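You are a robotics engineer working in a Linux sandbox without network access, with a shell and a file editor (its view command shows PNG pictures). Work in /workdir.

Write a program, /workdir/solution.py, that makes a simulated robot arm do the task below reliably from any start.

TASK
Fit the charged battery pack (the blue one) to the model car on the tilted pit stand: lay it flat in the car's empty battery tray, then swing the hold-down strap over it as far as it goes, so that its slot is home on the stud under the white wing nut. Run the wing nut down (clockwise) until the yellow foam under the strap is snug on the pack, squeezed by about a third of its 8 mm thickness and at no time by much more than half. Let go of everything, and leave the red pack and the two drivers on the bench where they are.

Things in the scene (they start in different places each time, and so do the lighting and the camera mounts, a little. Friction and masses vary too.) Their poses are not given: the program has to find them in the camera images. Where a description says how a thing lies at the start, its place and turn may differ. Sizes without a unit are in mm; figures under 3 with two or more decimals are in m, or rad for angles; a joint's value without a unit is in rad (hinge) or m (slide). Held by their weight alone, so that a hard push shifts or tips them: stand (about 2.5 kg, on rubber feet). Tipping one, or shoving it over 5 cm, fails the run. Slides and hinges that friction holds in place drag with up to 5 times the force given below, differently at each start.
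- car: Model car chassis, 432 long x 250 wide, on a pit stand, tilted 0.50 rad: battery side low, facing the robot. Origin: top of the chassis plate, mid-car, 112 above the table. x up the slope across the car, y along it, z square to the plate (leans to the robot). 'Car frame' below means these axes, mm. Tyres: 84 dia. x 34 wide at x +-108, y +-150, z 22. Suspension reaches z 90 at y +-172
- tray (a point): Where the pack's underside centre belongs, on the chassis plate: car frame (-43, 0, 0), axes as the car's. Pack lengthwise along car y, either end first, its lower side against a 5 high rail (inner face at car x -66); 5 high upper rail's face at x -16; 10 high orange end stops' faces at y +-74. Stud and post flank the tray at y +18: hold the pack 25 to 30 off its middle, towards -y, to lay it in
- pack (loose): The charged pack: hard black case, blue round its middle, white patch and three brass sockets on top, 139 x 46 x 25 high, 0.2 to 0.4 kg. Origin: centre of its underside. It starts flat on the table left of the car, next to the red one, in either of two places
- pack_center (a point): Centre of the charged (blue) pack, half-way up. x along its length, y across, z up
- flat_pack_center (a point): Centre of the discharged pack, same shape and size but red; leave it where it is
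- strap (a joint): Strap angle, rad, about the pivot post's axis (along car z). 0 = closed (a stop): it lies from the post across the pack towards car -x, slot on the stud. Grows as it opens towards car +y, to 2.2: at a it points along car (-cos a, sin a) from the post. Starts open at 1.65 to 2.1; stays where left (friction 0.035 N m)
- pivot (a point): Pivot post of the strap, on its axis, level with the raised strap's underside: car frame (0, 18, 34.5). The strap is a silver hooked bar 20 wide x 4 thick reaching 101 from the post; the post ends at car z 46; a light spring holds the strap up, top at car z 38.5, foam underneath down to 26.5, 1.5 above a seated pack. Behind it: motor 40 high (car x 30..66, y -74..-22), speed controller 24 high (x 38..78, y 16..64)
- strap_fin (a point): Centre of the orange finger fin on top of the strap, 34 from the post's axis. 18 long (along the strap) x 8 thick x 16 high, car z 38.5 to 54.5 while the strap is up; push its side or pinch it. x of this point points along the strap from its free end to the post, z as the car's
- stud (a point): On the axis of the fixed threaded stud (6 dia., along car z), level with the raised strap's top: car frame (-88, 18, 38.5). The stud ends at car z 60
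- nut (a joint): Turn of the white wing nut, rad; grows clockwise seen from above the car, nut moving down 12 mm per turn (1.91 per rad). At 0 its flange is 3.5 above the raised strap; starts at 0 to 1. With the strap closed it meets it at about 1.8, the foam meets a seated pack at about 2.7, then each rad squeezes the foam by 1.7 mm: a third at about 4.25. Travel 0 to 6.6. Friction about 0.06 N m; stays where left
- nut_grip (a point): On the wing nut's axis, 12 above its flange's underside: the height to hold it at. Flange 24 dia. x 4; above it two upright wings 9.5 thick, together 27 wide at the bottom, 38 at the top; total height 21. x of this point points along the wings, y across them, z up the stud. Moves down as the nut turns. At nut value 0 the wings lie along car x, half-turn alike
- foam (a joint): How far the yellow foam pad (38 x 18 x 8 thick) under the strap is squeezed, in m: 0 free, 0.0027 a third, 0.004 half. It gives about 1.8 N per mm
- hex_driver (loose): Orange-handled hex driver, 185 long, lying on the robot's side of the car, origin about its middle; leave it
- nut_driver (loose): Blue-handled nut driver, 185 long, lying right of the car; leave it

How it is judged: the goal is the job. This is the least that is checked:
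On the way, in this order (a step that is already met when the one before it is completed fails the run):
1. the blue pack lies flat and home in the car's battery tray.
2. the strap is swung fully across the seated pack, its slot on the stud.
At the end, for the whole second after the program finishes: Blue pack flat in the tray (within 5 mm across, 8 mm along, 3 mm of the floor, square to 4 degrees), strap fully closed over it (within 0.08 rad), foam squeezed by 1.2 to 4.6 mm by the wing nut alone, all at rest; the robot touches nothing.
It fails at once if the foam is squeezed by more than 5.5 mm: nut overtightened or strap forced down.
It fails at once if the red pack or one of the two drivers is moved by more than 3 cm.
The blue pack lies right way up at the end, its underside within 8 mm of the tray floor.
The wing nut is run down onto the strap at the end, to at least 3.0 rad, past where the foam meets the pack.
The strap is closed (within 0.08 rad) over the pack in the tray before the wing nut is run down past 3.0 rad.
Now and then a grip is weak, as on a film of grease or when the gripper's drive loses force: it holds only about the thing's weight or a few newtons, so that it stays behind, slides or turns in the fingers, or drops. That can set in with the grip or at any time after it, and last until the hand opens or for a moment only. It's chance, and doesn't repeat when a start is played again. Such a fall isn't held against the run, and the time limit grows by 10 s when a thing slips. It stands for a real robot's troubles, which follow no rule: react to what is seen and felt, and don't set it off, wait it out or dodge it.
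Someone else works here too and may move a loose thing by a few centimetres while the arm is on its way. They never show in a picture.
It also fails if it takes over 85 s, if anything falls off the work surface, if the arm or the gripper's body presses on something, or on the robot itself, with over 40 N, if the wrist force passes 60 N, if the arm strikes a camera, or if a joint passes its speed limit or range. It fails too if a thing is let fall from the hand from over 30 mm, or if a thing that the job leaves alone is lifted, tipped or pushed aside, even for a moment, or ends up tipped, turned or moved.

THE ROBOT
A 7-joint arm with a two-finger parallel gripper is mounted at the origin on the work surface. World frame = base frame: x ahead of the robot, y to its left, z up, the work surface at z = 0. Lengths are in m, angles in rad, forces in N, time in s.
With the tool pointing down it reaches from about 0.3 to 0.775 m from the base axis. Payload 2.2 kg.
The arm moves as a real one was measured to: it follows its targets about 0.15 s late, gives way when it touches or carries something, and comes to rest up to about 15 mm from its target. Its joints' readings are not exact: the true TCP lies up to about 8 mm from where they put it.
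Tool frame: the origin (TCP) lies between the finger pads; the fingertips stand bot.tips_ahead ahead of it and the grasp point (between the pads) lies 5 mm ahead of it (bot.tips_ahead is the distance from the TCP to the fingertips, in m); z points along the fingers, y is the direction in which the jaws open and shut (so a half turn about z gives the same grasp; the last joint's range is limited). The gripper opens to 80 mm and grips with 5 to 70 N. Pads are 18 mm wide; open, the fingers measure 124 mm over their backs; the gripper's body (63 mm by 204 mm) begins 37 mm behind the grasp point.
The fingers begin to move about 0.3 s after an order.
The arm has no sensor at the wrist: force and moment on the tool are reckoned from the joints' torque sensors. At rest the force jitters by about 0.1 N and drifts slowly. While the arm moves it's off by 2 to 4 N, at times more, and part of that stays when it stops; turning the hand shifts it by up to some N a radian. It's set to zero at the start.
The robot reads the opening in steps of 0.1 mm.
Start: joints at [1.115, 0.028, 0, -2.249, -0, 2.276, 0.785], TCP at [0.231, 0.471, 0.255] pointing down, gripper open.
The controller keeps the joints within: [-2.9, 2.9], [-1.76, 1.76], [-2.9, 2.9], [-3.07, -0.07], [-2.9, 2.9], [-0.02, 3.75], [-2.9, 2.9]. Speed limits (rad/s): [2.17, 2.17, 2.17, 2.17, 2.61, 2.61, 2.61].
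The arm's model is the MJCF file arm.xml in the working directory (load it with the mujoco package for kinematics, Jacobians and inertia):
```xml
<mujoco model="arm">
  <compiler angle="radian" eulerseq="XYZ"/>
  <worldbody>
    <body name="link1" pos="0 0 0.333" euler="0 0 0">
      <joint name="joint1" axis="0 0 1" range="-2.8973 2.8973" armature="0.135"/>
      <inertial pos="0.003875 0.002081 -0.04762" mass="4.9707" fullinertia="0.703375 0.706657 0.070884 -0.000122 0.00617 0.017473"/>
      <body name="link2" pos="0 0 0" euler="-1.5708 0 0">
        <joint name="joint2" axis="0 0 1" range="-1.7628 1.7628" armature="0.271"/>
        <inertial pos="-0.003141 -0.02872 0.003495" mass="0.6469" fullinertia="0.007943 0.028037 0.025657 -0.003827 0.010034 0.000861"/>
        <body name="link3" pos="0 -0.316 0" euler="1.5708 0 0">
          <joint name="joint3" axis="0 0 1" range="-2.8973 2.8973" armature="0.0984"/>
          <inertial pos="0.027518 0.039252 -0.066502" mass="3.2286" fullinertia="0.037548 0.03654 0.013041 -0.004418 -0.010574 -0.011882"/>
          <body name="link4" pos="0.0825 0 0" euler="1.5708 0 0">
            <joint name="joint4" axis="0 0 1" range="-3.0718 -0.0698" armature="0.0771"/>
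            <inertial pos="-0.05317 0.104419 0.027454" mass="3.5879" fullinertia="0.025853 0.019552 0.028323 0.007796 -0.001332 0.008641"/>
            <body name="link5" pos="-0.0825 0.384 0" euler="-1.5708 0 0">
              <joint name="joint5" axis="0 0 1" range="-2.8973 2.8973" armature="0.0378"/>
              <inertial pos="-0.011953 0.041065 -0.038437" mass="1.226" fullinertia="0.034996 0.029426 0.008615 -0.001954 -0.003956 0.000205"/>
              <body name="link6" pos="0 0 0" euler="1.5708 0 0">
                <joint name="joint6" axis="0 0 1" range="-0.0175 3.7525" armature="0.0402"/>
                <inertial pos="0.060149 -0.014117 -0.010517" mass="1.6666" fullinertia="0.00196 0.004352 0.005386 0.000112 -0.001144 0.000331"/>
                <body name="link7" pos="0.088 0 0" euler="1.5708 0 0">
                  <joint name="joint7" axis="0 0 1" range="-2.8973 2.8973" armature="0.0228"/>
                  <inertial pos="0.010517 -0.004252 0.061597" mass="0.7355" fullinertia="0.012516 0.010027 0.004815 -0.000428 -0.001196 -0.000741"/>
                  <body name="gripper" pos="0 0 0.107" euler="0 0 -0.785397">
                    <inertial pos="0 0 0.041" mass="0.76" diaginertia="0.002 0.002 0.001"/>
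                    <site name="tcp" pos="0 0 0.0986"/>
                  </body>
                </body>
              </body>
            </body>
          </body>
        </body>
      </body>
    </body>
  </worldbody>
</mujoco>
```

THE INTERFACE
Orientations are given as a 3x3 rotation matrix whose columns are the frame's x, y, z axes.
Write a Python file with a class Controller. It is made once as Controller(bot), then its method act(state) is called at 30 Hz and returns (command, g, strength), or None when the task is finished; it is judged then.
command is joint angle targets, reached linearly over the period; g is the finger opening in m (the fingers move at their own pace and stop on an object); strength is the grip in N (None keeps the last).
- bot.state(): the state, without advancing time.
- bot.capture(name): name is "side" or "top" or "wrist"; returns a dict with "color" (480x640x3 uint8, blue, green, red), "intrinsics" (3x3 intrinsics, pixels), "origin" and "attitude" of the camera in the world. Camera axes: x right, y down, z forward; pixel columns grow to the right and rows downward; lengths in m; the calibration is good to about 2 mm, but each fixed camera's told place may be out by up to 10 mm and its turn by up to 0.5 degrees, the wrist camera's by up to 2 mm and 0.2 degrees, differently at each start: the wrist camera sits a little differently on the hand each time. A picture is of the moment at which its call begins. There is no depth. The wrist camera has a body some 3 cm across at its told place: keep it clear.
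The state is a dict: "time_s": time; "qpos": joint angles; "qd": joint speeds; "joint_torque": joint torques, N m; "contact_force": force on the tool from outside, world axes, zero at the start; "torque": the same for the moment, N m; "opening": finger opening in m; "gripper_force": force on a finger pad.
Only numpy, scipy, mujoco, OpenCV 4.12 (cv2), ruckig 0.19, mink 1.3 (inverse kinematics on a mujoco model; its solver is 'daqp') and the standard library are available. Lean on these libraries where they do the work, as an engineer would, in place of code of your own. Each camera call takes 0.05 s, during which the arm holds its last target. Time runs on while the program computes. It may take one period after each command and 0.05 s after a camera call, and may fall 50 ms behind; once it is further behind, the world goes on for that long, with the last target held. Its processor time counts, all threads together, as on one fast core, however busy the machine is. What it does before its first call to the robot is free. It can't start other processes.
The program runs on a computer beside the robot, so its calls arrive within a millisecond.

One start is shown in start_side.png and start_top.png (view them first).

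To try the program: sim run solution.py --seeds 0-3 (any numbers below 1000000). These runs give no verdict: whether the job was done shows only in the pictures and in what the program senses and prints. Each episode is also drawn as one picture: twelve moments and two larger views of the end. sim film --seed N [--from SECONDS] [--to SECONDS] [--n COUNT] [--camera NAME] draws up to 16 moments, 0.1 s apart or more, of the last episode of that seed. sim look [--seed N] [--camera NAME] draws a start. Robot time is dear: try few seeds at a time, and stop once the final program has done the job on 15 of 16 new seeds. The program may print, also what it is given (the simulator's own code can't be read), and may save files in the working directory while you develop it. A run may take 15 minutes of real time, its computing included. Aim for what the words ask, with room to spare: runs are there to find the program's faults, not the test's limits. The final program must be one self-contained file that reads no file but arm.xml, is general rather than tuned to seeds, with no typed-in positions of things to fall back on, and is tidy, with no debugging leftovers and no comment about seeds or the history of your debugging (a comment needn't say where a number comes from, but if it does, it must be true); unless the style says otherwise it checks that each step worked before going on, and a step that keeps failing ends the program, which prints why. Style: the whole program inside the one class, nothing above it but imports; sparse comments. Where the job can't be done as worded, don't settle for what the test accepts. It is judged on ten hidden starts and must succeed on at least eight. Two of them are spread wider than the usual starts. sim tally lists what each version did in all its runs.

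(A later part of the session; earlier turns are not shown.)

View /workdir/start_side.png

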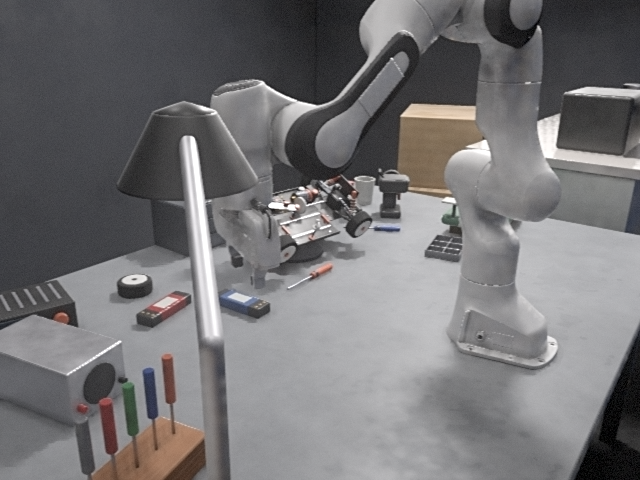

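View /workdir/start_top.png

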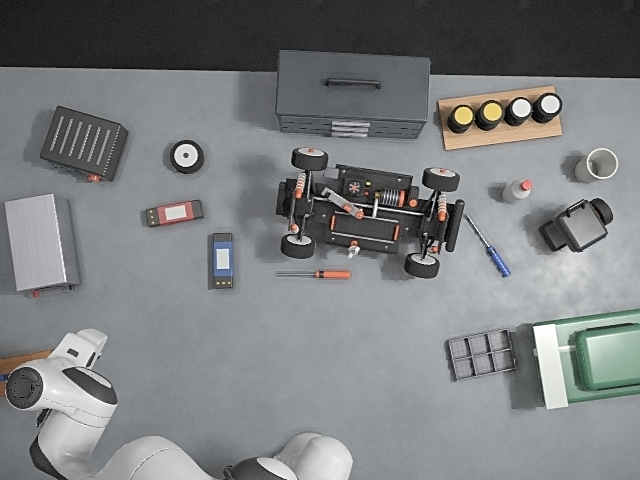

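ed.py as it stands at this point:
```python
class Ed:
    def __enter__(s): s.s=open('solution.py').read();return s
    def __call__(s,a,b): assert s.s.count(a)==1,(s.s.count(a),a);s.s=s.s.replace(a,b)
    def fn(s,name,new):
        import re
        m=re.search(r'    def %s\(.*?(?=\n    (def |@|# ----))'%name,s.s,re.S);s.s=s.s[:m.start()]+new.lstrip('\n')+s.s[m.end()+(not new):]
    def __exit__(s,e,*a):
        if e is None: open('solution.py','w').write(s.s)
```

```bash
cd /workdir; python - <<'E'
from ed import Ed
with Ed() as r:
    r("home = self.bump(7)","home = self.bump(6)");r("hand(0, 5.5 + attempt)], 15","hand(0, 9)], 10");r("(0.06 if attempt else 0.04)","(0.05 if attempt else 0.028)")
E
cat solution.py
```

```bash
cd /workdir; sed -n 265,760p solution.py
```

```text
from collections import deque
from itertools import islice, product

import cv2
import mink
import mujoco
import numpy as np
import ruckig
from scipy.interpolate import CubicSpline
from scipy.ndimage import map_coordinates
from scipy.optimize import least_squares
from scipy.spatial import KDTree
from scipy.spatial.transform import Rotation


class Controller:
    """Lays the blue pack in the car's tray, closes the strap and runs the wing nut down.

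    Poses are 4x4 matrices and lengths are in mm. Steps are generators that yield once a period.
    """

    CAR_TILT, CAR_HEIGHT = 0.5, 112
    # Orange parts in the car frame: stud collar, post, +y end stop, fan hub, -y end stop.
    MARKS = np.array([[-88, 18, 3.5], [0, 18, 46], [-41, 76, 5], [58, 40, 25], [-41, -76, 5]])
    # Corners of the pack's white patch, from the point of the underside below its centre.
    PATCH = np.array([[25, 15, 25.3], [25, -15, 25.3], [-25, -15, 25.3], [-25, 15, 25.3]])
    # Boxes around the car as (centre, half size): tyres, suspension, shock towers, bumpers, chassis.
    HULL = np.array([[[x, y, 22], [17, 42, 40]] for x in (-108, 108) for y in (-150, 150)]
                    + [[[0, y, 25], [92, 36, 30]] for y in (-148, 148)]
                    + [[[0, y, 70], [55, 12, 22]] for y in (-172, 172)]
                    + [[[0, 0, 12], [50, 216, 16]], [[0, 0, 30], [105, 92, 33]]])
    # Points on the room the hand takes up as it comes in along its axis: body, wrist, camera, fingers.
    HAND = np.array([*product((-30, 30), np.linspace(-102, 102, 9), range(-32, -250, -30)),
                     *product((-46, 46), (0,), range(-100, -250, -30)),
                     *product((60, 92), (-17, 17), range(-62, -250, -30)), (-10, 0, 0), (10, 0, 0)])
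    OUTLINE = np.array([*product(np.linspace(-70, 70, 9), (-23, 0, 23), (25,))])
    GRIP_OFFSET, GRIP_HEIGHT, OPEN = 27, 22, 60
    NUT_GOAL, NUT_LEAD, WING = 4.25, 1.91, 10

    PERIOD, LAG, WRIST_RANGE = 1 / 30, 0.11, 2.8
    JOINT_SPEED = np.array([1.3, 1.3, 1.3, 1.3, 1.7, 1.7, 1.9])
    JOINT_STIFFNESS = np.diag([40.0, 30, 50, 25, 35, 25, 10])
    TOOL_STIFFNESS = np.diag([750.0, 750, 750, 15, 15, 15])
    JOINT_DAMPING = np.diag([4.0, 6, 5, 5, 3, 2, 1])
    TOOL_DAMPING = np.diag([37.0, 37, 37, 2, 2, 2])
    JOINT_FRICTION = np.array([0.75, 1.0, 0.65, 0.65, 0.7, 0.8, 0.4])

    def __init__(self, bot):
        cv2.setNumThreads(1)
        self.model = mujoco.MjModel.from_xml_path("arm.xml")
        self.arm = mink.Configuration(self.model)
        self.reach = mink.FrameTask("tcp", "site", 1.0, [0.3, 0.3, 0])
        self.posture = mink.PostureTask(self.model, np.array([1e-3, 1e-3, 1e-3, 1e-3, 1.3e-3, 1e-3, 1]))
        self.limits = [mink.ConfigurationLimit(self.model, min_distance_from_limits=0.05)]
        self.bot = bot
        self.tips = 1000 * bot.tips_ahead
        self.state = bot.state()
        self.home = self.q = np.array(self.state["qpos"])
        self.history = deque([(self.now - self.PERIOD, self.q)], maxlen=10)
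        self.forces = deque([self.state["contact_force"]], maxlen=3)
        self.integral = self.free_integral = self.speed = np.zeros(7)
        self.compliant = False
        self.jaws, self.strength = 80, 70
        self.mount = np.zeros(3)
        self.car = self.stance = self.held = self.clutter = None
        self.top_error = np.zeros(3)
        self.steps = self.job()

    def act(self, state):
        self.state = state
        self.forces.append(state["contact_force"])
        try:
            next(self.steps)
        except StopIteration:
            return None
        except RuntimeError as reason:
            self.say(f"giving up: {reason}")
            return None
        return self.servo(), self.jaws / 1000, self.strength

    def say(self, text):
        print(f"{self.now:5.1f} s  {text}")

    # ---- The job

    def job(self):
        nut = yield from self.survey()
        yield from self.fit_pack()
        yield from self.close_strap()
        yield from self.run_nut_down(nut)
        self.say("done")

    def survey(self):
        """Locates the car, roughly from above and then with the wrist camera; returns the nut's angle."""
        top = self.look("top")
        self.car = rough = self.find_car(top)
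        self.stance = self.choose_stance()
        views = []
        route, aside = [self.gateway(self.target)], 0
        for _ in range(5):
            yield from self.move(route + [self.lookout() @ self.pose(0, aside, -abs(aside))], 450)
            yield from self.settle(2)
            route, view = [], self.look()
            if self.fit_car(view, self.MARKS, 20):
                views.append(view)
            else:
                aside = -25 if aside > 0 else 25
            if len(views) == 2:
                break
        else:
            raise RuntimeError("the wrist camera cannot make out the battery tray")
        self.top_error[:2] = (self.car - rough)[:2, 3]
        self.clutter = self.find_clutter(top)
        nut = self.nut_angle(views, -0.05, 1.05)
        self.say(f"car at {self.car[:3, 3].round()} mm, nut at {nut:.2f} rad")
        return nut

    def inspect(self):
        """Rises to the lookout, takes a picture and brings the car's pose up to date."""
        height = (np.linalg.inv(self.car) @ self.target)[2, 3]
        if height < 85:
            yield from self.move([self.target @ self.pose(z=height - 92)], 130)
        yield from self.move([self.lookout()], 250)
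        yield from self.settle(2)
        view = self.look()
        self.follow_car(view, self.MARKS[1:4], 5)
        return view

    def fit_pack(self):
        pack = None
        for _ in range(4):
            if pack is None or pack[2, 3] < 40:
                holding = yield from self.fetch_pack()
            else:
                holding = yield from self.lift_from_car(pack)
            if holding:
                yield from self.lay_pack()
            self.jaws = self.OPEN
            pack = self.find_pack((yield from self.inspect()), self.car @ self.pose(-43, yaw=np.pi / 2))
            if self.seated(pack):
                return
        raise RuntimeError("the pack could not be seated in the tray")

    def fetch_pack(self):
        """Brings the pack from the table to above the tray; returns whether it is still held there."""
        pack = yield from self.locate_pack()
        hand, _ = self.plan_pick(pack)
        outward = (hand - self.car)[:2, 3]
        viewpoint = self.pose(*(15 * outward / np.linalg.norm(outward))) @ hand @ self.pose(z=-80)
        self.jaws = self.OPEN
        yield from self.move([self.gateway(hand), self.aloft(viewpoint), viewpoint], 450)
        for _ in range(4):
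            holding = yield from self.take_pack(lambda found: self.plan_pick(self.grounded(found)))
            grasp = self.target
            route = [self.aloft(grasp), self.gateway(grasp), self.hover()]
            if not (yield from self.move(route, 350, self.slip_watch() if holding else None)):
                return holding
            yield from self.wait(0.3)
            if self.opening > 40:
                self.say("the pack has turned in the fingers; setting it down")
                yield from self.set_down(grasp)
            else:
                self.say("the pack has dropped")
                self.jaws = self.OPEN
                if np.linalg.norm((self.tool - grasp)[:2, 3]) > 25:
                    yield from self.move([self.gateway(grasp), self.lookout()], 450)
                    return False
            yield from self.move([grasp @ self.pose(z=-80)], 200)
        raise RuntimeError("the pack keeps slipping")

    def locate_pack(self):
        pack = self.spot_pack(self.look("top"))
        if pack is None:
            aside = self.forward(self.home)
            yield from self.move([self.gateway(aside), aside], 450)
            pack = self.spot_pack(self.look("top"))
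        if pack is None:
            raise RuntimeError("the blue pack is not to be seen right way up on the table")
        return pack

    def take_pack(self, plan):
        """Closes in on the pack below, looking again after each move, and grips it."""
        pack = None
        for _ in range(9):
            yield from self.settle(1.5)
            pack = self.find_pack(self.look(), pack)
            if pack is None:
                if self.tool[2, 3] > 150:
                    break
                yield from self.move([self.target @ self.pose(z=-80)], 200)
                continue
            hand, pull = plan(pack)
            off = np.linalg.inv(hand) @ self.tool
            if pull is not None:
                yield from self.drag_pack(hand, pull)
                pack = pull @ pack
            elif abs(off[0, 3]) > 6 or abs(off[1, 3]) > 4 or np.trace(off) < 3.99:
                yield from self.reach_over(hand)
            elif np.abs(off[:3, 3]).max() > 2.5:
                if (yield from self.move([hand], 70, self.bump(12))):
                    yield from self.move([self.target @ self.pose(z=-45)], 150)
            else:
                self.held = np.linalg.inv(self.tool) @ pack
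                yield from self.grip(0, 70)
                if self.held_pack() is not None:
                    return True
                yield from self.grip(self.OPEN)
        self.say("the pack could not be gripped")
        return False

    def reach_over(self, hand):
        """Goes to 40 mm short of a pose, climbing first if the way there passes close to the car."""
        start, end = self.target, hand @ self.pose(z=-40)
        route = [start @ self.pose(z=-40)] if (np.linalg.inv(hand) @ start)[2, 3] > -25 else []
        tight = min(self.clearance(self.blend(start, end, share), self.HAND) for share in np.linspace(0.1, 0.9, 9)) < 10
        if tight and hand[2, 3] < 60:
            route = [self.aloft(start), self.aloft(end)]
        yield from self.move(route + [end], 250)

    def drag_pack(self, hand, pull):
        """Presses the fingertips on the pack and slides it over the table."""
        self.say(f"the pack is hemmed in; drawing it out by {np.linalg.norm(pull[:3, 3]):.0f} mm")
        yield from self.reach_over(hand)
        self.jaws = 8
        yield from self.move([hand @ self.pose(z=-10)], 70)
        yield from self.settle(2)
        self.relax()
        yield from self.move([self.pose(z=-17) @ hand], 45, self.bump(16))
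        yield from self.move([pull @ self.target], 80, self.bump(20))
        yield from self.wait(0.2)
        self.stiffen()
        yield from self.move([self.target @ self.pose(z=-70)], 180)
        yield from self.grip(self.OPEN)

    def lift_from_car(self, pack):
        """Picks up a pack that lies askew on the car."""
        def plan(found):
            grasp = np.linalg.inv(self.car) @ self.grasp_on(found)
            return self.over_car(*grasp[:3, 3], self.heading(grasp)), None

        self.jaws = self.OPEN
        yield from self.move([plan(pack)[0] @ self.pose(z=-65)], 200)
        holding = yield from self.take_pack(plan)
        yield from self.move([self.target @ self.pose(z=-65), self.hover()], 130)
        return holding

    def slip_watch(self):
        """A test for the pack having dropped or turned, with a picture every 0.4 s."""
        due = self.now + 0.4

        def slipped():
            nonlocal due
            if self.now < due:
                return self.opening < 43
            due = self.now + 0.4
            held = self.held_pack()
            return held is None or abs(self.droop(held)) > 0.28

        return slipped

    def set_down(self, grasp):
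        """Stands the drooping end on the table where the pack was taken, and lowers the pack flat."""
        if np.linalg.norm((self.tool - grasp)[:2, 3]) > 25:
            route = [self.target, self.gateway(grasp), self.aloft(grasp)]
            if np.linalg.norm((route[0] - grasp)[:2, 3]) < np.linalg.norm((route[1] - grasp)[:2, 3]):
                del route[1]
            yield from self.move([self.pose(z=70) @ pose for pose in route] + [grasp @ self.pose(z=-130)], 320)
        held = self.held_pack()
        if self.opening > 40:
            hang = 120 if held is None else self.apply(held, [[70, 0, 0], [-70, 0, 0]])[:, 2].max() - self.GRIP_HEIGHT
            hang = min(hang, (self.tool - grasp)[2, 3])
            yield from self.move([grasp @ self.pose(hang / 8, 0, 3 - hang)], 90, self.bump(10))
            self.strength = 15
            yield from self.move([grasp @ self.pose(-hang / 6, 0, -0.8 * hang), grasp], 90, self.bump(20))
        yield from self.grip(self.OPEN)

    def plan_pick(self, pack):
        """A grasp for the pack and None, or where to press on it and how to slide it into the open."""
        def cramp(grasp, wanted):
            lifted = [self.OUTLINE[::2] + [self.GRIP_OFFSET, 0, -z] for z in range(25, 250, 45)]
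            fingers = [*product((-9, 9), (-42, -30, 30, 42), (0,))]
            return max(0, wanted - self.clearance(grasp, np.vstack([self.HAND, *lifted]))), self.crowding(grasp, fingers)

        def turning(hand, limit):
            wrist = self.bench_stance(hand)[6]
            return abs(wrist - self.q[6]) + 1000 * (abs(wrist) > limit)

        grasps = [self.grasp_on(pack @ self.pose(yaw=yaw)) for yaw in (0, np.pi)]
        grasps = [grasp for grasp in grasps if turning(grasp, 2.7) < 1000]
        roomy = [grasp for grasp in grasps if np.all(np.less_equal(cramp(grasp, 14), (0, 12)))]
        if roomy:
            return min(roomy, key=lambda grasp: turning(grasp, 2.7) + cramp(grasp, 14)[1] / 2), None

        presses = []
        for along, yaw, lean in product((-52, -30, 0, 30, 52), np.arange(16) * np.pi / 8, (0, 0.3, 0.55)):
            tip = pack @ self.down(along, 0, 25 + 9 * np.sin(lean), yaw) @ self.nudge(np.array([0, 0, 0, 0, -lean, 0.0]))
            hand = tip @ self.pose(z=-self.tips)
            in_view = abs(along * np.sin(yaw)) < 45
            cost = max(0, 25 - self.clearance(hand, self.HAND)) + turning(hand, 2.7 - lean) + 8 * lean + abs(along) / 20
            presses.append((cost + 5 * (not in_view), hand))
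        hand = min(presses, key=lambda press: press[0])[1]
        if self.clearance(hand, self.HAND) < 4:
            raise RuntimeError("the pack lies too far under the car to be reached")

        def effort(pull):
            steps = [self.blend(np.eye(4), pull, share) for share in (0.25, 0.5, 0.75, 1)]
            ends = (np.dot(cramp(pull @ grasp, 36), (6, 4)) for grasp in grasps)
            return (np.linalg.norm(pull[:3, 3]) + min(ends)
                    + 15 * max(self.crowding(step @ pack, self.OUTLINE) for step in steps)
                    + 15 * max(0, 20 - min(self.clearance(step @ hand, self.HAND) for step in steps[::3]))
                    + 15 * max(0, abs(np.hypot(*(pull @ pack)[:2, 3]) - 560) - 200))

        pulls = [self.pose(length * np.cos(way), length * np.sin(way))
                 for length, way in product((25, 45, 65, 90, 120, 150), np.arange(20) * np.pi / 10)]
        return hand, min(pulls, key=effort)
< truncated lines 316-692 >
...> 0.997
            as_expected = expected is not None and np.linalg.norm((fitted - expected)[:3, 3]) < 10
            if share > best and (on_table or as_expected or share > 0.85 and fitted[2, 3] > -12):
                best, pack = share, fitted @ self.pose(yaw=np.pi * (fitted[:3, 0] @ view["carrier"][:, 0] < 0))
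            if best > 0.7 or pack is not None and as_expected:
                break
        return None if pack is None else pack @ self.pose(self.off_centre(view, pack))

    def off_centre(self, view, pack):
        """How far along x the pack's middle is from the patch's: 4 mm towards the brass sockets."""
        b, _, r = view["bgr"]
        probes = np.reshape([*product((55, 58, 61, -55, -58, -61), (-14, -7, 0, 7, 14), (25.5,))], (2, 3, 5, 3))
        yellow = self.sample(r - b, self.project(view, self.apply(pack, probes)))
        ahead, behind = (yellow[..., ::2].mean(2) - yellow[..., 1::2].mean(2)).max(1)
        return 4 if ahead > max(behind, 8) else -4

    def strap_angle(self, view, sunk=0.0):
        """The strap's angle from its fin and, when nearly closed, more exactly from its long edge."""
        x, y, _ = (self.on_plane(view, self.orange_spots(view), self.car, 46.5 - sunk) - [0, 18, 0]).T
        angles = np.arctan2(y, -x)
        misses = np.where((angles > -0.2) & (angles < 2.35), np.abs(np.hypot(x, y) - 34), np.inf)
        if misses.min() > 5:
            raise RuntimeError("the strap's fin is not in sight")
        rough = angles[misses.argmin()]
        if rough > 0.25:
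            return rough
        angles = rough + np.arange(-0.07, 0.08, 0.005)
        probes = np.reshape([*product(range(-74, -12, 2), (-10.5, -9.5), (38.5 - sunk,))], (-1, 2, 3))
        probes = probes[np.abs(probes[:, 0, 0] + 34) > 12]  # the fin hides the edge behind it
        world = np.array([self.apply(self.car @ self.pose(0, 18, 0, -a), probes) for a in angles])
        steps = sum(np.abs(np.diff(self.sample(channel, self.project(view, world)))) for channel in view["bgr"])
        return angles[np.sqrt(steps).sum((1, 2)).argmax()]

    def nut_angle(self, views, low, high):
        """The angle in a range at which the outline of the wings' bright tops fits the pictures best."""
        edges = [([r, side * 4.6], [0, side]) for r in (11, 13, 15, 16.5) for side in (-1, 1)]
        edges += [([r, y], [out, 0]) for r, out in ((18, 1), (9.5, -1)) for y in (-3, -1, 1, 3)]
        edges = np.pad(edges, ((0, 0), (0, 0), (0, 1)))
        points, normals = np.concatenate([edges, -edges]).transpose(1, 0, 2)
        points[:, 2] = 62.7 - 0.4 * (np.abs(points[:, 0]) - 9.5)
        probes = points + np.linspace(-1.5, 1.5, 7)[:, None, None] * normals
        angles = np.arange(low, high, 0.02)
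        world = np.array([self.apply(self.car @ self.pose(-88, 18, -self.NUT_LEAD * n, -n), probes)
                          for n in angles])
        scores = 0
        for view in views:
            levels = self.sample(view["bgr"][2], self.project(view, world))
            steps = (levels[:, :-3] - levels[:, 3:]).max(1)
            scores = scores + np.tanh(steps / 15).mean(1) + levels[:, 0].mean(1) / 150
        return angles[np.argmax(scores)]

    # ---- Motion

    def servo(self):
        """Joint targets that make the soft arm follow self.q despite its inertia, sag and friction."""
        times, past = zip(*self.history)
        error = [np.interp(self.now - self.LAG, times, joint) for joint in np.transpose(past)] - self.state["qpos"]
        if self.compliant:
            error[:6] = 0
        speed = (self.q - past[-1]) / self.PERIOD
        acceleration = np.clip((speed - self.speed) / self.PERIOD, -6, 6)
        self.speed = speed
        self.history.append((self.now, self.q))
        self.integral = np.clip(self.integral + 2.5 * self.PERIOD * np.clip(error, -0.015, 0.015), -0.06, 0.06)
        self.arm.update(self.state["qpos"])
        jacobian = self.arm.get_frame_jacobian("tcp", "site")
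        stiffness = self.JOINT_STIFFNESS + jacobian.T @ self.TOOL_STIFFNESS @ jacobian
        damping = self.JOINT_DAMPING + jacobian.T @ self.TOOL_DAMPING @ jacobian
        torque = self.JOINT_FRICTION * (0.7 * np.tanh(speed / 0.005) + 0.35 * np.tanh(error / 0.002))
        torque += damping @ speed + self.arm.get_inertia_matrix() @ acceleration
        command = self.q + self.integral + 0.3 * error + np.linalg.solve(stiffness, torque)
        return np.clip(command, *(self.model.jnt_range + [0.03, -0.03]).T)

    def solve(self, pose, near):
        """The closest joint angles for a pose: six joints place the tool's axis, the last turns the hand."""
        def twist():
            return self.heading(self.arm.data.site("tcp").xmat.reshape(3, 3).T @ pose[:3, :3])

        self.arm.update(np.r_[near[:6], 0])
        self.posture.set_target_from_configuration(self.arm)
        for _ in range(30):
            untwisted = pose @ self.pose(yaw=-twist())
            untwisted[:3, 3] /= 1000
            self.reach.set_target(mink.SE3.from_matrix(untwisted))
            step = mink.solve_ik(self.arm, [self.reach, self.posture], 1.0, "daqp", 1e-6, limits=self.limits)
            size = np.abs(step).max()
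            self.arm.integrate_inplace(step, min(1.0, 0.3 / (size + 1e-9)))
            if size < 3e-3:
                break
        return np.r_[self.arm.q[:6], twist()]

    def choose_stance(self):
        """Joint angles over the tray, elbow swung so that the work there keeps off the singularities."""
        work = [self.lookout(), self.over_car(-41, -28, 22), self.over_car(-88, 18, 55), self.over_car(15, 47, 57)]
        bearing = np.arctan2(self.car[1, 3], self.car[0, 3])
        options = []
        for swing in (-1.3, -0.9, -0.45, 0, 0.45, 0.9, 1.3):
            for roll in (-1, -0.5, 0, 0.5, 1):
                guess = np.array([bearing - swing, 0.3, swing, -2.5, roll, 3.0, -0.8 - roll])
                stance = self.solve(self.over_car(-50, 0, 55), guess)
                joints = np.array([self.solve(pose, stance) for pose in work])
                margin = np.abs(joints[..., None] - self.model.jnt_range).min()
                cost = np.linalg.norm(np.ptp(joints, axis=0)) + 10 * max(0, 0.25 - margin)
                options.append((cost + 0.3 * abs(stance[6] + 0.6) + 0.2 * abs(stance[2]), stance))
        return min(options, key=lambda option: option[0])[1]

    def bench_stance(self, grasp):
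        """Rough joint angles, elbow upright, for a grasp on the table."""
        bearing, lengthwise = np.arctan2(grasp[1, 3], grasp[0, 3]), self.heading(self.car) + np.pi / 2
        yaw = lengthwise + self.wrap(self.heading(grasp) - lengthwise)
        return np.array([bearing, 0.3, 0, -2.2, 0, 2.5, np.pi / 4 + bearing - yaw])

    def trace(self, poses):
        """Joint angles along straight legs through the poses, drawn gradually towards a stance."""
        corners = [self.target, *poses]
        lengths = np.linalg.norm(np.diff(corners, axis=0)[:, :3, 3], axis=1) + 1e-3
        x, y, _ = (np.linalg.inv(self.car) @ poses[-1])[:3, 3]
        on_car = abs(x) < 110 and abs(y) < 90
        goal = self.solve(poses[-1], self.stance if on_car else self.bench_stance(poses[-1]))
        joints, left = [self.q], lengths.sum()
        for start, end, length in zip(corners, poses, lengths):
            steps = np.linspace(0, 1, 2 + int(length / 20))
            leg, stride = [joints[-1]], length * steps[1]
            for step in steps[1:]:
                pull = goal - leg[-1]
                pull *= stride / max(left, 200 * np.abs(pull[:6]).max())
                left -= stride
                station = self.blend(start, end, step)
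                leg.append(self.solve(station, leg[-1] + pull))
                if np.linalg.norm((self.forward(leg[-1]) - station)[:3, 3]) > 10:
                    raise RuntimeError("a place on the way is out of reach")
            # The hand turns whichever way round keeps the last joint within its range.
            leg = np.array(leg)
            wrist = np.unwrap(leg[:, 6])
            leg[:, 6] = np.clip(wrist + steps * (leg[-1, 6] - wrist[-1]), -self.WRIST_RANGE, self.WRIST_RANGE)
            joints.extend(leg[1:])
        return np.array(joints)

    def spline(self, joints, speed):
        """A path through the joint angles, timed for the tool's speed and the joints' limits."""
        lengths = np.linalg.norm(np.diff([self.forward(q)[:3, 3] for q in joints], axis=0), axis=1)
        spans = np.maximum(lengths / speed, (np.abs(np.diff(joints, axis=0)) / self.JOINT_SPEED).max(1)) + 1e-3
        for _ in range(6):
            path = CubicSpline(np.r_[0, np.cumsum(spans)], joints, bc_type="natural")
            times = path.x[:-1, None] + spans[:, None] * np.linspace(0, 1, 5)
            haste = np.maximum(np.abs(path(times, 1)) / self.JOINT_SPEED, np.sqrt(np.abs(path(times, 2)) / 7))
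            spans *= np.maximum(1, haste.max((1, 2))) ** 0.6
        return path

    def move(self, poses, speed, until=None):
        """Moves smoothly through the poses at up to `speed` mm/s; True if `until` cut it short."""
        joints = self.trace(poses)
        if speed > 300:
            for _ in range(4):  # round the corners of long, fast moves
                joints[1:-1] = (joints[:-2] + 2 * joints[1:-1] + joints[2:]) / 4
        path = self.spline(joints, speed)
        limits, timing = ruckig.InputParameter(1), ruckig.Trajectory(1)
        limits.target_position = [path.x[-1]]
        limits.max_velocity, limits.max_acceleration, limits.max_jerk = [1], [3], [15]
        ruckig.Ruckig(1).calculate(limits, timing)
        for t in np.arange(0, timing.duration, self.PERIOD) + self.PERIOD:
            self.q = path(timing.at_time(min(t, timing.duration))[0][0])
            yield
            if until and until():
                return True
        return False

    def wait(self, seconds, until=None):
        for _ in range(round(seconds / self.PERIOD)):
            yield
            if until and until():
                return True
        return False

    def settle(self, tolerance, patience=1.2):
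        def there():
            error = np.linalg.norm((self.tool - self.target)[:3, 3])
            return error < tolerance and np.abs(self.state["qd"]).max() < 0.04 * tolerance

        yield from self.wait(0.2)
        if (yield from self.wait(patience, there)) and self.jaws > 0:
            self.free_integral = self.integral

    def grip(self, jaws, strength=None):
        """Orders an opening and waits for the fingers to stop."""
        self.jaws, self.strength = jaws, strength or self.strength
        openings = deque(maxlen=4)

        def stopped():
            openings.append(self.opening)
            return len(openings) == 4 and np.ptp(openings) < 0.25

        yield from self.wait(0.4)
        yield from self.wait(1.5, stopped)

    def bump(self, newtons):
        """A test for the force on the tool having changed by this much from now."""
        base = np.mean(self.forces, axis=0)
        return lambda: np.linalg.norm(np.mean(self.forces, axis=0) - base) > newtons

    def relax(self):
        """Lets the arm give way to what it touches; only the hand's turn is still corrected."""
        self.compliant = True

    def stiffen(self):
        """Takes up exact tracking again from where the arm is, dropping any push built up in contact."""
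        self.compliant = False
        self.q, self.integral = np.array(self.state["qpos"]), self.free_integral
        self.history.clear()
        self.history.append((self.now - self.PERIOD, self.q))

    # ---- Geometry

    @property
    def now(self):
        return self.state["time_s"]

    @property
    def opening(self):
        return 1000 * self.state["opening"]

    @property
    def tool(self):
        return self.forward(self.state["qpos"])

    @property
    def target(self):
        return self.forward(self.q)

    def forward(self, q):
        self.arm.update(q)
        pose = self.arm.get_transform_frame_to_world("tcp", "site").as_matrix()
        pose[:3, 3] *= 1000
        return pose

    def over_car(self, x, y, z, yaw=np.pi / 2):
        return self.car @ self.down(x, y, z, yaw)

    def lookout(self):
        return self.over_car(-43, 15, 115)

    def hover(self):
        return self.over_car(-41, -self.GRIP_OFFSET, 110)

    def aloft(self, hand):
        """A pose by the bench drawn back along the tool's axis until it is well above the car beside it."""
        uphill = (np.linalg.inv(self.levelled(self.car)) @ hand)[0, 3]
        height = np.interp(uphill, (-150, 0), (210, 275))
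        return hand @ self.pose(z=(height - hand[2, 3]) / hand[2, 2])

    def gateway(self, other):
        """A pose clear of the car's low left wheel, on the way between the tray and `other`."""
        pose = self.blend(other, self.lookout(), 0.6)
        pose[:3, 3] = self.apply(self.car, [-70, 150, 175])
        return pose

    def grasp_on(self, pack):
        return pack @ self.down(-self.GRIP_OFFSET, 0, self.GRIP_HEIGHT, 0)

    def wrist_at(self, x, y, yaw):
        """The last joint's angle for working at a place on the car with this hand yaw."""
        return self.trace([self.over_car(x, y, z) for z in (86, 58)])[-1, 6] + np.pi / 2 - yaw

    def tilted(self, yaw):
        pose = np.eye(4)
        pose[:3, :3] = Rotation.from_euler("ZY", [yaw, -self.CAR_TILT]).as_matrix()
        return pose

    def levelled(self, pose):
        return self.pose(*pose[:3, 3], self.heading(pose))

    def grounded(self, pack):
        """A pack's pose levelled and slid along the line of sight to a height the table can have."""
        sight = self.apply(pack, [0, 0, 25]) - self.apply(self.tool, [76, 0, -78])
        excess = pack[2, 3] - np.clip(pack[2, 3], -8, 8)
        return self.pose(*(-excess * sight / sight[2])) @ self.levelled(pack)

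    def down(self, x, y, z, yaw):
        return self.pose(x, y, z, yaw) @ np.diag([1, -1, -1, 1])

    @staticmethod
    def pose(x=0.0, y=0.0, z=0.0, yaw=0.0):
        c, s = np.cos(yaw), np.sin(yaw)
        return np.array([[c, -s, 0, x], [s, c, 0, y], [0, 0, 1, z], [0, 0, 0, 1]])

    @staticmethod
    def nudge(change):
        pose = np.eye(4)
        pose[:3, 3], pose[:3, :3] = change[:3], cv2.Rodrigues(change[3:])[0]
        return pose

    @staticmethod
    def blend(a, b, share):
        pose = a + share * (b - a)
        turn = Rotation.from_matrix(a[:3, :3].T @ b[:3, :3]).as_rotvec()
        pose[:3, :3] = a[:3, :3] @ Rotation.from_rotvec(share * turn).as_matrix()
        return pose

    @staticmethod
    def apply(pose, points):
        return np.asarray(points) @ pose[:3, :3].T + pose[:3, 3]

    @staticmethod
    def heading(pose):
        return np.arctan2(pose[1, 0], pose[0, 0])

    @staticmethod
    def droop(held):
        return np.arctan2(held[2, 0], -held[2, 2])

    @staticmethod
    def wrap(angle):
        return (angle + np.pi) % (2 * np.pi) - np.pi
```

```text
            if np.linalg.norm((route[0] - grasp)[:2, 3]) < np.linalg.norm((route[1] - grasp)[:2, 3]):
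                del route[1]
            yield from self.move([self.pose(z=70) @ pose for pose in route] + [grasp @ self.pose(z=-130)], 320)
        held = self.held_pack()
        if self.opening > 40:
            hang = 120 if held is None else self.apply(held, [[70, 0, 0], [-70, 0, 0]])[:, 2].max() - self.GRIP_HEIGHT
            hang = min(hang, (self.tool - grasp)[2, 3])
            yield from self.move([grasp @ self.pose(hang / 8, 0, 3 - hang)], 90, self.bump(10))
            self.strength = 15
            yield from self.move([grasp @ self.pose(-hang / 6, 0, -0.8 * hang), grasp], 90, self.bump(20))
        yield from self.grip(self.OPEN)

    def plan_pick(self, pack):
        """A grasp for the pack and None, or where to press on it and how to slide it into the open."""
        def cramp(grasp, wanted):
            lifted = [self.OUTLINE[::2] + [self.GRIP_OFFSET, 0, -z] for z in range(25, 250, 45)]
            fingers = [*product((-9, 9), (-42, -30, 30, 42), (0,))]
            return max(0, wanted - self.clearance(grasp, np.vstack([self.HAND, *lifted]))), self.crowding(grasp, fingers)

        def turning(hand, limit):
            wrist = self.bench_stance(hand)[6]
            return abs(wrist - self.q[6]) + 1000 * (abs(wrist) > limit)

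        grasps = [self.grasp_on(pack @ self.pose(yaw=yaw)) for yaw in (0, np.pi)]
        grasps = [grasp for grasp in grasps if turning(grasp, 2.7) < 1000]
        roomy = [grasp for grasp in grasps if np.all(np.less_equal(cramp(grasp, 14), (0, 12)))]
        if roomy:
            return min(roomy, key=lambda grasp: turning(grasp, 2.7) + cramp(grasp, 14)[1] / 2), None

        presses = []
        for along, yaw, lean in product((-52, -30, 0, 30, 52), np.arange(16) * np.pi / 8, (0, 0.3, 0.55)):
            tip = pack @ self.down(along, 0, 25 + 9 * np.sin(lean), yaw) @ self.nudge(np.array([0, 0, 0, 0, -lean, 0.0]))
            hand = tip @ self.pose(z=-self.tips)
            in_view = abs(along * np.sin(yaw)) < 45
            cost = max(0, 25 - self.clearance(hand, self.HAND)) + turning(hand, 2.7 - lean) + 8 * lean + abs(along) / 20
            presses.append((cost + 5 * (not in_view), hand))
        hand = min(presses, key=lambda press: press[0])[1]
        if self.clearance(hand, self.HAND) < 4:
            raise RuntimeError("the pack lies too far under the car to be reached")

        def effort(pull):
            steps = [self.blend(np.eye(4), pull, share) for share in (0.25, 0.5, 0.75, 1)]
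            ends = (np.dot(cramp(pull @ grasp, 36), (6, 4)) for grasp in grasps)
            return (np.linalg.norm(pull[:3, 3]) + min(ends)
                    + 15 * max(self.crowding(step @ pack, self.OUTLINE) for step in steps)
                    + 15 * max(0, 20 - min(self.clearance(step @ hand, self.HAND) for step in steps[::3]))
                    + 15 * max(0, abs(np.hypot(*(pull @ pack)[:2, 3]) - 560) - 200))

        pulls = [self.pose(length * np.cos(way), length * np.sin(way))
                 for length, way in product((25, 45, 65, 90, 120, 150), np.arange(20) * np.pi / 10)]
        return hand, min(pulls, key=effort)

    def clearance(self, pose, points):
        """The least distance from the car of points given in a frame; negative inside it."""
        beyond = np.abs(self.apply(np.linalg.inv(self.car) @ pose, points)[:, None] - self.HULL[:, 0]) - self.HULL[:, 1]
        return np.min(np.linalg.norm(np.maximum(beyond, 0), axis=2) + np.minimum(beyond.max(2), 0))

    def crowding(self, pose, points):
        """How far points given in a frame reach into a 15 mm margin around the things on the bench."""
        return max(0, 15 - self.clutter.query(self.apply(pose, points)[:, :2])[0].min())

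    def lay_pack(self):
        """Lowers the pack between the rails, slides it against the lower one and lets go."""
        def hand(x, z, y=0):
            return self.car @ self.pose(x, y, z, np.pi / 2) @ np.linalg.inv(held)

        def height():
            return (np.linalg.inv(self.car) @ self.tool @ held)[2, 3]

        def down():
            return height() < 2.5

        for low, tolerance in ((False, 2.5), (True, 1.5)):
            if low:
                yield from self.move([hand(-41, 70), hand(-41, 16)], 110, self.bump(15))
            yield from self.settle(tolerance)
            view = self.look()
            held = self.held_pack(view)
            if self.opening < 40:
                self.say("the pack has dropped")
                return
            if held is None or abs(self.droop(held)) > 0.28:
                self.say("the pack droops; letting the tray level it")
                held, self.strength = np.linalg.inv(self.grasp_on(np.eye(4))), 20
        self.follow_car(view, self.MARKS[:2], 1.5)
        yield from self.move([hand(-41, 12)], 30, self.bump(10))
        yield from self.settle(0.8, 0.6)
        touch = self.bump(9)
        if not (yield from self.move([hand(-41, -2)], 22, touch)):
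            yield from self.wait(0.3, touch)
        for x, y in ((-43.5, 3), (-38.5, -3), (-41, 0)):
            if not down():
                self.say("the pack rests on the tray's rim; feeling for the floor")
                yield from self.move([hand(x, height() - 2, y)], 15, down)
                yield from self.wait(0.4, down)
        yield from self.move([hand(-43.5, height() - 1)], 20)
        yield from self.wait(0.2)
        self.relax()
        yield from self.grip(self.OPEN)
        self.stiffen()

    def held_pack(self, view=None):
        """The pack's pose in the tool frame, or None if it is not seen between the fingers."""
        pack = self.find_pack(view or self.look(), self.tool @ self.held)
        if pack is None or abs(self.opening - 46) > 3:
            return None
        seen = np.linalg.inv(self.tool) @ pack
        x, y, z = self.apply(seen, [0, 0, 25])
        if abs(y) > 5:
            return None
        # The jaws centre and square the pack, so any sideways offset seen is the camera's own.
        self.mount[1] -= y
        self.held = self.nudge(np.array([x, 0, z, 0, -self.droop(seen), 0])) @ self.down(0, 0, 25, 0)
        return self.held

    def seated(self, pack):
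        if pack is None:
            return False
        local = np.linalg.inv(self.car) @ pack
        off = self.apply(local, [0, 0, 25]) - [-43, 0, 25]
        tilt = np.hypot(*local[:2, 2])
        self.say(f"pack lies {off.round(1)} mm from home, tilted {tilt:.2f} rad")
        return bool(np.all(np.abs(off) < [4.5, 6, 3.5])) and tilt < 0.06 and abs(local[0, 0]) < 0.05

    def close_strap(self):
        angle = self.strap_angle(self.look())
        for attempt in range(3):
            def hand(a, lead=0.0, lift=0.0):
                strap = self.car @ self.pose(0, 18, 0, -a)
                return strap @ self.down(-34, -lead, 43.5 + self.tips + lift, facing)

            wrists = np.array([self.wrist_at(-34 * np.cos(a), 18 + 34 * np.sin(a), -a) for a in (angle, 0)])
            facing = min((0, np.pi), key=lambda turn: np.abs(wrists - turn).max())
            self.jaws = 24
            yield from self.move([hand(angle, lift=28)], 250)
            yield from self.settle(2)
            if not (yield from self.move([hand(angle)], 70, self.bump(12))):
                yield from self.grip(12, 30)
                arc = [hand(a, 2) for a in np.linspace(angle, 0, 9)[1:]]
                if not (yield from self.move(arc, 40, self.bump(18))):
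                    home = self.bump(6)
                    yield from self.move([hand(0, 9)], 10, home)
                    yield from self.wait(0.4, home)
            self.stiffen()
            yield from self.grip(26)
            angle = self.strap_angle((yield from self.inspect()))
            self.say(f"strap at {angle:.3f} rad")
            if angle < (0.05 if attempt else 0.028):
                return
        raise RuntimeError("the strap does not close")

    def run_nut_down(self, nut):
        clearance = 2.5
        for _ in range(5):
            gripped, felt = yield from self.turn_nut(nut, clearance)
            seen = self.nut_angle([(yield from self.inspect())], felt - 1.0, felt + 0.4)
            self.say(f"nut at {felt:.2f} rad by the hand, {seen:.2f} rad in the picture")
            nut = felt if gripped and abs(seen - felt) < 0.3 else seen
            if abs(nut - self.NUT_GOAL) < 0.2:
                return
            if not gripped:
                clearance = 4
        raise RuntimeError("the wing nut does not run down")

    def turn_nut(self, nut, clearance):
        """One stroke towards the goal; returns whether the wings stayed gripped and the hand's nut angle."""
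        def hand(n, lift=0.0):
            flange_top = 46 - self.NUT_LEAD * n
            return self.over_car(-88, 18, flange_top + clearance + self.tips + lift, facing - n)

        def gripped():
            return abs(self.opening - self.WING) < 2.5

        reach = self.WRIST_RANGE - 0.06
        wrist = self.wrist_at(-88, 18, -nut)
        facing = np.pi * np.floor((wrist + reach) / np.pi)
        end = min(self.NUT_GOAL, nut + reach - (wrist - facing))
        self.jaws = 19
        yield from self.move([hand(nut, 26)], 250)
        yield from self.settle(1.5)
        blocked = yield from self.move([hand(nut)], 50, self.bump(12))
        if not blocked:
            yield from self.settle(0.8, 0.4)
            self.relax()
            yield from self.grip(0, 70)
        if gripped():
            jam = self.bump(28)
            turn = [hand(n) for n in np.linspace(nut, end, 9)[1:]]
            yield from self.move(turn, 3, lambda: jam() or not gripped())
            yield from self.wait(0.3)
            middle = (nut + end) / 2
            nut = middle + self.wrap(facing - self.heading(np.linalg.inv(self.car) @ self.tool) - middle)
        kept = gripped()
        yield from self.grip(22)
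        self.stiffen()
        return kept, nut

    # ---- Vision

    def look(self, camera="wrist"):
        tool = self.forward(self.bot.state()["qpos"])
        shot = self.bot.capture(camera)
        pose = np.eye(4)
        pose[:3, :3], pose[:3, 3] = shot["attitude"], 1000 * np.asarray(shot["origin"])
        carrier = tool[:3, :3] if camera == "wrist" else None
        bgr = cv2.split(cv2.GaussianBlur(shot["color"], (0, 0), 0.8).astype(np.float32))
        return {"bgr": bgr, "K": np.asarray(shot["intrinsics"]), "pose": pose, "carrier": carrier}

    def camera(self, view):
        error = self.top_error if view["carrier"] is None else view["carrier"] @ self.mount
        return self.pose(*error) @ view["pose"]

    def project(self, view, points):
        rays = self.apply(np.linalg.inv(self.camera(view)), points) @ view["K"].T
        return rays[..., :2] / rays[..., 2:]

    def on_plane(self, view, pixels, frame, height):
        """Where the pixels' rays meet the plane z = height of a frame, in that frame."""
        camera = np.linalg.inv(frame) @ self.camera(view)
        rays = np.c_[pixels, np.ones(len(pixels))] @ (camera[:3, :3] @ np.linalg.inv(view["K"])).T
        return camera[:3, 3] + rays * (height - camera[2, 3]) / rays[:, 2:]

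    @staticmethod
    def sample(image, pixels):
        return map_coordinates(image, [pixels[..., 1], pixels[..., 0]], order=1, mode="nearest")

    @staticmethod
    def soften(misses, scale):
        """Residuals whose squares make the Cauchy loss, so that priors beside them can stay quadratic."""
        return np.sign(misses) * scale * np.sqrt(np.log1p((misses / scale) ** 2))

    def orange(self, view):
        b, g, r = view["bgr"]
        tint, chroma = r - g, r - b
        core = chroma > 0.42 * cv2.dilate(chroma, np.ones((7, 7)))
        yellowest = np.interp(r, (225, 245), (0.9, 1.9))  # overexposure turns orange towards yellow
        return np.uint8(core & (chroma > 0.1 * r + 16) & (g - b < yellowest * tint) & (g - b > 0.08 * tint))

    def orange_spots(self, view):
        """Centres of the orange parts; for the post's cap, of the post's round top within it."""
        mask = cv2.morphologyEx(self.orange(view), cv2.MORPH_CLOSE, np.ones((3, 3)))
        contours, links = cv2.findContours(mask, cv2.RETR_CCOMP, cv2.CHAIN_APPROX_SIMPLE)
        spots = {}
        for i, contour in enumerate(contours):
            moments, parent = cv2.moments(cv2.convexHull(contour)), links[0, i, 3]
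            if moments["m00"] < 60:
                continue
            centre = np.array([moments["m10"], moments["m01"]]) / moments["m00"]
            round_hole = moments["m00"] > 2.1 * cv2.minEnclosingCircle(contour)[1] ** 2
            if parent < 0:
                spots.setdefault(i, centre)
            elif round_hole and 0.04 < moments["m00"] / cv2.contourArea(contours[parent]) < 0.25:
                spots[i] = centre
                spots[parent] = None
        spots = [spot for spot in spots.values() if spot is not None]
        if not spots:
            raise RuntimeError("the car is not in the wrist camera's view")
        return np.array(spots)

    def search(self, view, template, origins, turn, yaws):
        """The best pose, and its score, for a template of (image, points, weight) terms."""
        def best(origins, yaws):
            scores = np.array([sum(
                weight * self.sample(image, self.project(view, origins[:, None] + self.apply(turn(yaw), points))).mean(1)
                for image, points, weight in template) for yaw in yaws])
            i, j = np.unravel_index(scores.argmax(), scores.shape)
            return origins[j], yaws[i], scores[i, j]

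        origin, yaw, _ = best(origins, yaws)
        around = np.array([*product(range(-10, 11, 2), range(-10, 11, 2), (0,))])
        origin, yaw, score = best(origin + around, yaw + (yaws[1] - yaws[0]) * np.linspace(-1, 1, 11))
        return self.pose(*origin) @ turn(yaw), score

    def find_car(self, view):
        """Rough pose of the car from its dark tyres, white hubs and orange parts."""
        _, g, r = view["bgr"]
        shade = g / np.median(g)
        orange = cv2.GaussianBlur(np.clip((r - g - np.median(r - g)) / 25, 0, 1), (0, 0), 1.2)
        wheels = [*product((-108, 108), (-150, 150))]
        parts = [*product((-53, -29), (-76, 76), (8,)), (48, -72, 36), (46, -98, 32), *self.MARKS]
        template = [(np.clip(2 - 2.2 * shade, 0, 1), [(x - 4, y + d, 58) for x, y in wheels for d in (-28, 0, 28)], 0.35),
                    (np.clip(2 * shade - 1.2, 0, 1), [(x + 17, y + d, 32) for x, y in wheels for d in (-16, 16)], 0.25),
                    (orange, parts, 0.4)]
        origins = np.array([*product(range(300, 850, 12), range(-550, 550, 12), (self.CAR_HEIGHT,))])
        car, score = self.search(view, template, origins, self.tilted, np.arange(-0.8, 0.81, 0.08))
        if score < 0.5:
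            raise RuntimeError("the car is not in sight")
        return car

    def match_marks(self, view, marks, reach):
        """The orange spot that goes with each mark, allowing a common shift of up to `reach` pixels."""
        spots = self.orange_spots(view)
        offsets = spots - self.project(view, self.apply(self.car, marks))[:, None]
        shifts = np.vstack([[0, 0], offsets[np.linalg.norm(offsets, axis=2) < reach]])
        misses = np.linalg.norm(offsets - shifts[:, None, None], axis=3)
        return spots[misses[np.minimum(misses.min(2), 20).sum(1).argmin()].argmin(1)]

    def fit_car(self, view, marks, doubt):
        """Refines the car's pose, known to about `doubt` mm; False, and no change, if the fit is poor."""
        seen = self.match_marks(view, marks, 15 + 3.5 * doubt)
        spread = doubt * np.array([1, 1, 0.3, 3e-4, 3e-4, 2e-3])

        def misses(car):
            return self.project(view, self.apply(car, marks)) - seen

        def residuals(x, scale):
            car = self.car @ self.nudge(x * spread)
            lean = (car[2, :2] - [np.sin(self.CAR_TILT), 0]) / 0.008
            return np.r_[self.soften(misses(car).ravel(), scale), 0.7 * x, 0.7 * lean]

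        change = np.zeros(6)
        for scale in (8, 3, 1.5):
            change = least_squares(residuals, change, args=(scale,), max_nfev=20).x
        fitted = self.car @ self.nudge(change * spread)
        good = np.mean(np.linalg.norm(misses(fitted), axis=1) < 4) > 0.65
        if good:
            self.car = fitted
        return good

    def follow_car(self, view, marks, doubt):
        """Corrects the car's pose a little or, if that does not fit, as much as a nudged stand needs."""
        if not (self.fit_car(view, marks, doubt) or self.fit_car(view, marks, 15)):
            self.say("the car's marks are partly hidden; keeping its last pose")

    def spot_pack(self, view):
        """Rough pose of the blue pack lying on the table, from its band, patch and dark ends."""
        b, g, r = view["bgr"]
        blueness = (b - r) / (b + r + 30)
        blue = np.clip((blueness - np.median(blueness) - 0.02) / 0.1, 0, 1)
        shade = np.clip(r / np.median(g), 0.4, 1.2)
        across = (-19, -7, 7, 19)
        band = [*product((-38, -30, 30, 38), across, (25,)), *product((-15, 0, 15), (-20, 20), (25,))]
        patch = [*product((-21, -7, 7, 21), (-11, 0, 11), (25,))]
        ends = [*product((-65, -47, 47, 65), across, (25,))]
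        beside = [*product((-55, -33, 33, 55), (-33, 33), (12,))]
        template = [(blue, band, 1), (0.6 * shade - 0.5 * blue, patch, 1),
                    (0.8 * shade + 0.3 * blue, ends, -1), (0.2 * shade - 0.5 * blue, beside, 1)]
        origins = np.array([*product(range(150, 850, 9), range(-600, 700, 9), (0,))])
        nearby = self.sample(blue, self.project(view, origins + [0, 0, 25])).reshape(-1, len(range(-600, 700, 9)))
        origins = origins[np.argsort(-cv2.blur(nearby ** 2, (9, 9)).ravel())[:400]]
        pack, score = self.search(view, template, origins, lambda yaw: self.pose(yaw=yaw), np.arange(0, np.pi, 0.2))
        return pack if score > 0.45 else None

    def find_clutter(self, view):
        """The sharp edges on the bench, other than the car's and the blue pack's, as points to keep off."""
        shade = np.log(view["bgr"][1] + 20)
        mask = np.uint8(np.hypot(*np.gradient(shade)) > 0.08)
        signs = np.array([*product((-1, 1), repeat=3)])
        boxes = [self.apply(self.car, centre + signs * (half + 10)) for centre, half in self.HULL]
        pack = self.spot_pack(view)
        if pack is not None:
            boxes.append(self.apply(pack, [0, 0, 12] + signs * [86, 39, 13]))
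        for box in boxes:
            cv2.fillConvexPoly(mask, cv2.convexHull(np.int32(self.project(view, box).round())), 0)
        return KDTree(self.on_plane(view, np.argwhere(mask)[:, ::-1], np.eye(4), 15)[:, :2])

    def patches(self, view):
        """Yields the corners of colourless quadrangles that have blue around them."""
        b, _, r = view["bgr"]
        blueness = (b - r) / (b + r + 10)
        edges = cv2.Canny(np.uint8(80 * np.log(r / 12 + 1)), 20, 50)
        masks = [cv2.dilate(edges, np.ones((3, 3))) == 0] + [blueness < level for level in (0.16, 0.1, 0.05, 0.25)]
        for mask in masks:
            for contour in cv2.findContours(np.uint8(mask), cv2.RETR_LIST, cv2.CHAIN_APPROX_SIMPLE)[0]:
                area, hull = cv2.contourArea(contour), cv2.convexHull(contour)
                if not 800 < area < 60000 or len(hull) < 4:
                    continue
                corners = np.float32(cv2.approxPolyN(hull, 4)).reshape(4, 2)
                centre = corners.mean(0)
                corners = corners[np.argsort(np.arctan2(*(corners - centre).T[::-1]))]
                rim = np.vstack([corners, (corners + np.roll(corners, 1, 0)) / 2]) - centre
                outside, inside = (self.sample(blueness, centre + scale * rim) for scale in (1.25, 0.75))
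                framed = np.median(outside) > 0.09 and np.median(np.abs(inside)) < 0.08
                if framed and area > 0.9 * cv2.contourArea(corners):
                    yield np.float64(corners)

    def pack_guesses(self, view, expected):
        if expected is not None:
            yield expected @ self.pose(-self.off_centre(view, expected))
        for corners in islice(self.patches(view), 2):
            fits = [cv2.solvePnPGeneric(self.PATCH, np.roll(corners, first, 0), view["K"], None) for first in (0, 1)]
            for _, turns, shifts, _ in sorted(fits, key=lambda fit: fit[3][0, 0]):
                yield self.camera(view) @ self.nudge(np.r_[shifts[0], turns[0]].ravel())
        on_table = self.spot_pack(view)
        if on_table is not None:
            yield on_table

    def fit_edges(self, view, guess):
        """Fits the edges of the patch and the band; returns the pose and the share of edges that agree."""
        lengthwise = [([x, 15 * s, 25.3], [0, s, 0]) for s in (-1, 1) for x in np.linspace(-22, 22, 12)]
        crosswise = [([x * s, y, 25.3], [s, 0, 0]) for x, half in ((25, 12), (42, 18))
                     for s in (-1, 1) for y in np.linspace(-half, half, 8)]
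        points, outward = np.array(lengthwise + crosswise).transpose(1, 0, 2)
        sides, band = outward[:, 0] == 0, np.abs(points[:, 0]) > 30
        b, _, r = view["bgr"]
        spread = np.array([3, 3, 3, 0.05, 0.05, 0.05])
        pack, change = guess, np.zeros(6)
        for reach in (4, 2, 1.5):
            pixels = self.project(view, self.apply(pack, points))
            per_mm = self.project(view, self.apply(pack, points + outward)) - pixels
            scale = np.linalg.norm(per_mm, axis=1)
            normals = per_mm / scale[:, None]
            across = np.outer(np.maximum(reach * scale, 3.5), np.linspace(-1, 1, 61))
            probes = pixels[:, None] + across[..., None] * normals[:, None]
            levels = np.where(band[:, None], self.sample(b, probes), self.sample(r, probes))
            falls = -np.gradient(levels, axis=1) / np.gradient(across, axis=1)
            peak = np.abs(across - np.take_along_axis(across, falls.argmax(1)[:, None], 1)) <= 2
            weights = peak * np.maximum(falls - 0.4 * falls.max(1, keepdims=True), 1e-6)
            edges = pixels + np.average(across, 1, weights)[:, None] * normals
            distinct = falls.max(1) > np.maximum(2.5, 1.3 * falls[:, [0, -1]].max(1))
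            trust = distinct * np.where(band, 0.2, 1)

            def misses(x):
                expected = self.project(view, self.apply(guess @ self.nudge(x * spread), points))
                return ((expected - edges) * normals).sum(1)

            change = least_squares(lambda x: np.r_[trust * self.soften(misses(x), reach / 2), 0.6 * x],
                                   change, max_nfev=10).x
            pack = guess @ self.nudge(change * spread)
        agree = (trust > 0) & (np.abs(misses(change)) < np.where(band, 1.5 * scale, 1.2))
        return pack, min(agree[sides].mean(), agree[~sides & ~band].mean() + 0.1, agree[band].mean() + 0.3)

    def find_pack(self, view, expected=None):
        """Pose of the blue pack with its x the way of the hand's, or None if its top is not seen."""
        best, pack = 0.52, None
        for guess in self.pack_guesses(view, expected):
            fitted, share = self.fit_edges(view, guess)
            on_table = abs(fitted[2, 3]) < 9 and fitted[2, 2] > 0.997
            as_expected = expected is not None and np.linalg.norm((fitted - expected)[:3, 3]) < 10
            if share > best and (on_table or as_expected or share > 0.85 and fitted[2, 3] > -12):
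                best, pack = share, fitted @ self.pose(yaw=np.pi * (fitted[:3, 0] @ view["carrier"][:, 0] < 0))
            if best > 0.7 or pack is not None and as_expected:
                break
        return None if pack is None else pack @ self.pose(self.off_centre(view, pack))

    def off_centre(self, view, pack):
        """How far along x the pack's middle is from the patch's: 4 mm towards the brass sockets."""
        b, _, r = view["bgr"]
        probes = np.reshape([*product((55, 58, 61, -55, -58, -61), (-14, -7, 0, 7, 14), (25.5,))], (2, 3, 5, 3))
        yellow = self.sample(r - b, self.project(view, self.apply(pack, probes)))
        ahead, behind = (yellow[..., ::2].mean(2) - yellow[..., 1::2].mean(2)).max(1)
        return 4 if ahead > max(behind, 8) else -4

    def strap_angle(self, view, sunk=0.0):
        """The strap's angle from its fin and, when nearly closed, more exactly from its long edge."""
        x, y, _ = (self.on_plane(view, self.orange_spots(view), self.car, 46.5 - sunk) - [0, 18, 0]).T
        angles = np.arctan2(y, -x)
        misses = np.where((angles > -0.2) & (angles < 2.35), np.abs(np.hypot(x, y) - 34), np.inf)
        if misses.min() > 5:
            raise RuntimeError("the strap's fin is not in sight")
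        rough = angles[misses.argmin()]
        if rough > 0.25:
            return rough
        angles = rough + np.arange(-0.07, 0.08, 0.005)
        probes = np.reshape([*product(range(-74, -12, 2), (-10.5, -9.5), (38.5 - sunk,))], (-1, 2, 3))
        probes = probes[np.abs(probes[:, 0, 0] + 34) > 12]  # the fin hides the edge behind it
        world = np.array([self.apply(self.car @ self.pose(0, 18, 0, -a), probes) for a in angles])
        steps = sum(np.abs(np.diff(self.sample(channel, self.project(view, world)))) for channel in view["bgr"])
        return angles[np.sqrt(steps).sum((1, 2)).argmax()]

    def nut_angle(self, views, low, high):
        """The angle in a range at which the outline of the wings' bright tops fits the pictures best."""
        edges = [([r, side * 4.6], [0, side]) for r in (11, 13, 15, 16.5) for side in (-1, 1)]
        edges += [([r, y], [out, 0]) for r, out in ((18, 1), (9.5, -1)) for y in (-3, -1, 1, 3)]
        edges = np.pad(edges, ((0, 0), (0, 0), (0, 1)))
        points, normals = np.concatenate([edges, -edges]).transpose(1, 0, 2)
        points[:, 2] = 62.7 - 0.4 * (np.abs(points[:, 0]) - 9.5)
        probes = points + np.linspace(-1.5, 1.5, 7)[:, None, None] * normals
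        angles = np.arange(low, high, 0.02)
        world = np.array([self.apply(self.car @ self.pose(-88, 18, -self.NUT_LEAD * n, -n), probes)
                          for n in angles])
        scores = 0
        for view in views:
            levels = self.sample(view["bgr"][2], self.project(view, world))
            steps = (levels[:, :-3] - levels[:, 3:]).max(1)
            scores = scores + np.tanh(steps / 15).mean(1) + levels[:, 0].mean(1) / 150
        return angles[np.argmax(scores)]

    # ---- Motion

    def servo(self):
        """Joint targets that make the soft arm follow self.q despite its inertia, sag and friction."""
        times, past = zip(*self.history)
        error = [np.interp(self.now - self.LAG, times, joint) for joint in np.transpose(past)] - self.state["qpos"]
        if self.compliant:
            error[:6] = 0
        speed = (self.q - past[-1]) / self.PERIOD
        acceleration = np.clip((speed - self.speed) / self.PERIOD, -6, 6)
        self.speed = speed
        self.history.append((self.now, self.q))
        self.integral = np.clip(self.integral + 2.5 * self.PERIOD * np.clip(error, -0.015, 0.015), -0.06, 0.06)
        self.arm.update(self.state["qpos"])
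        jacobian = self.arm.get_frame_jacobian("tcp", "site")
        stiffness = self.JOINT_STIFFNESS + jacobian.T @ self.TOOL_STIFFNESS @ jacobian
        damping = self.JOINT_DAMPING + jacobian.T @ self.TOOL_DAMPING @ jacobian
        torque = self.JOINT_FRICTION * (0.7 * np.tanh(speed / 0.005) + 0.35 * np.tanh(error / 0.002))
```

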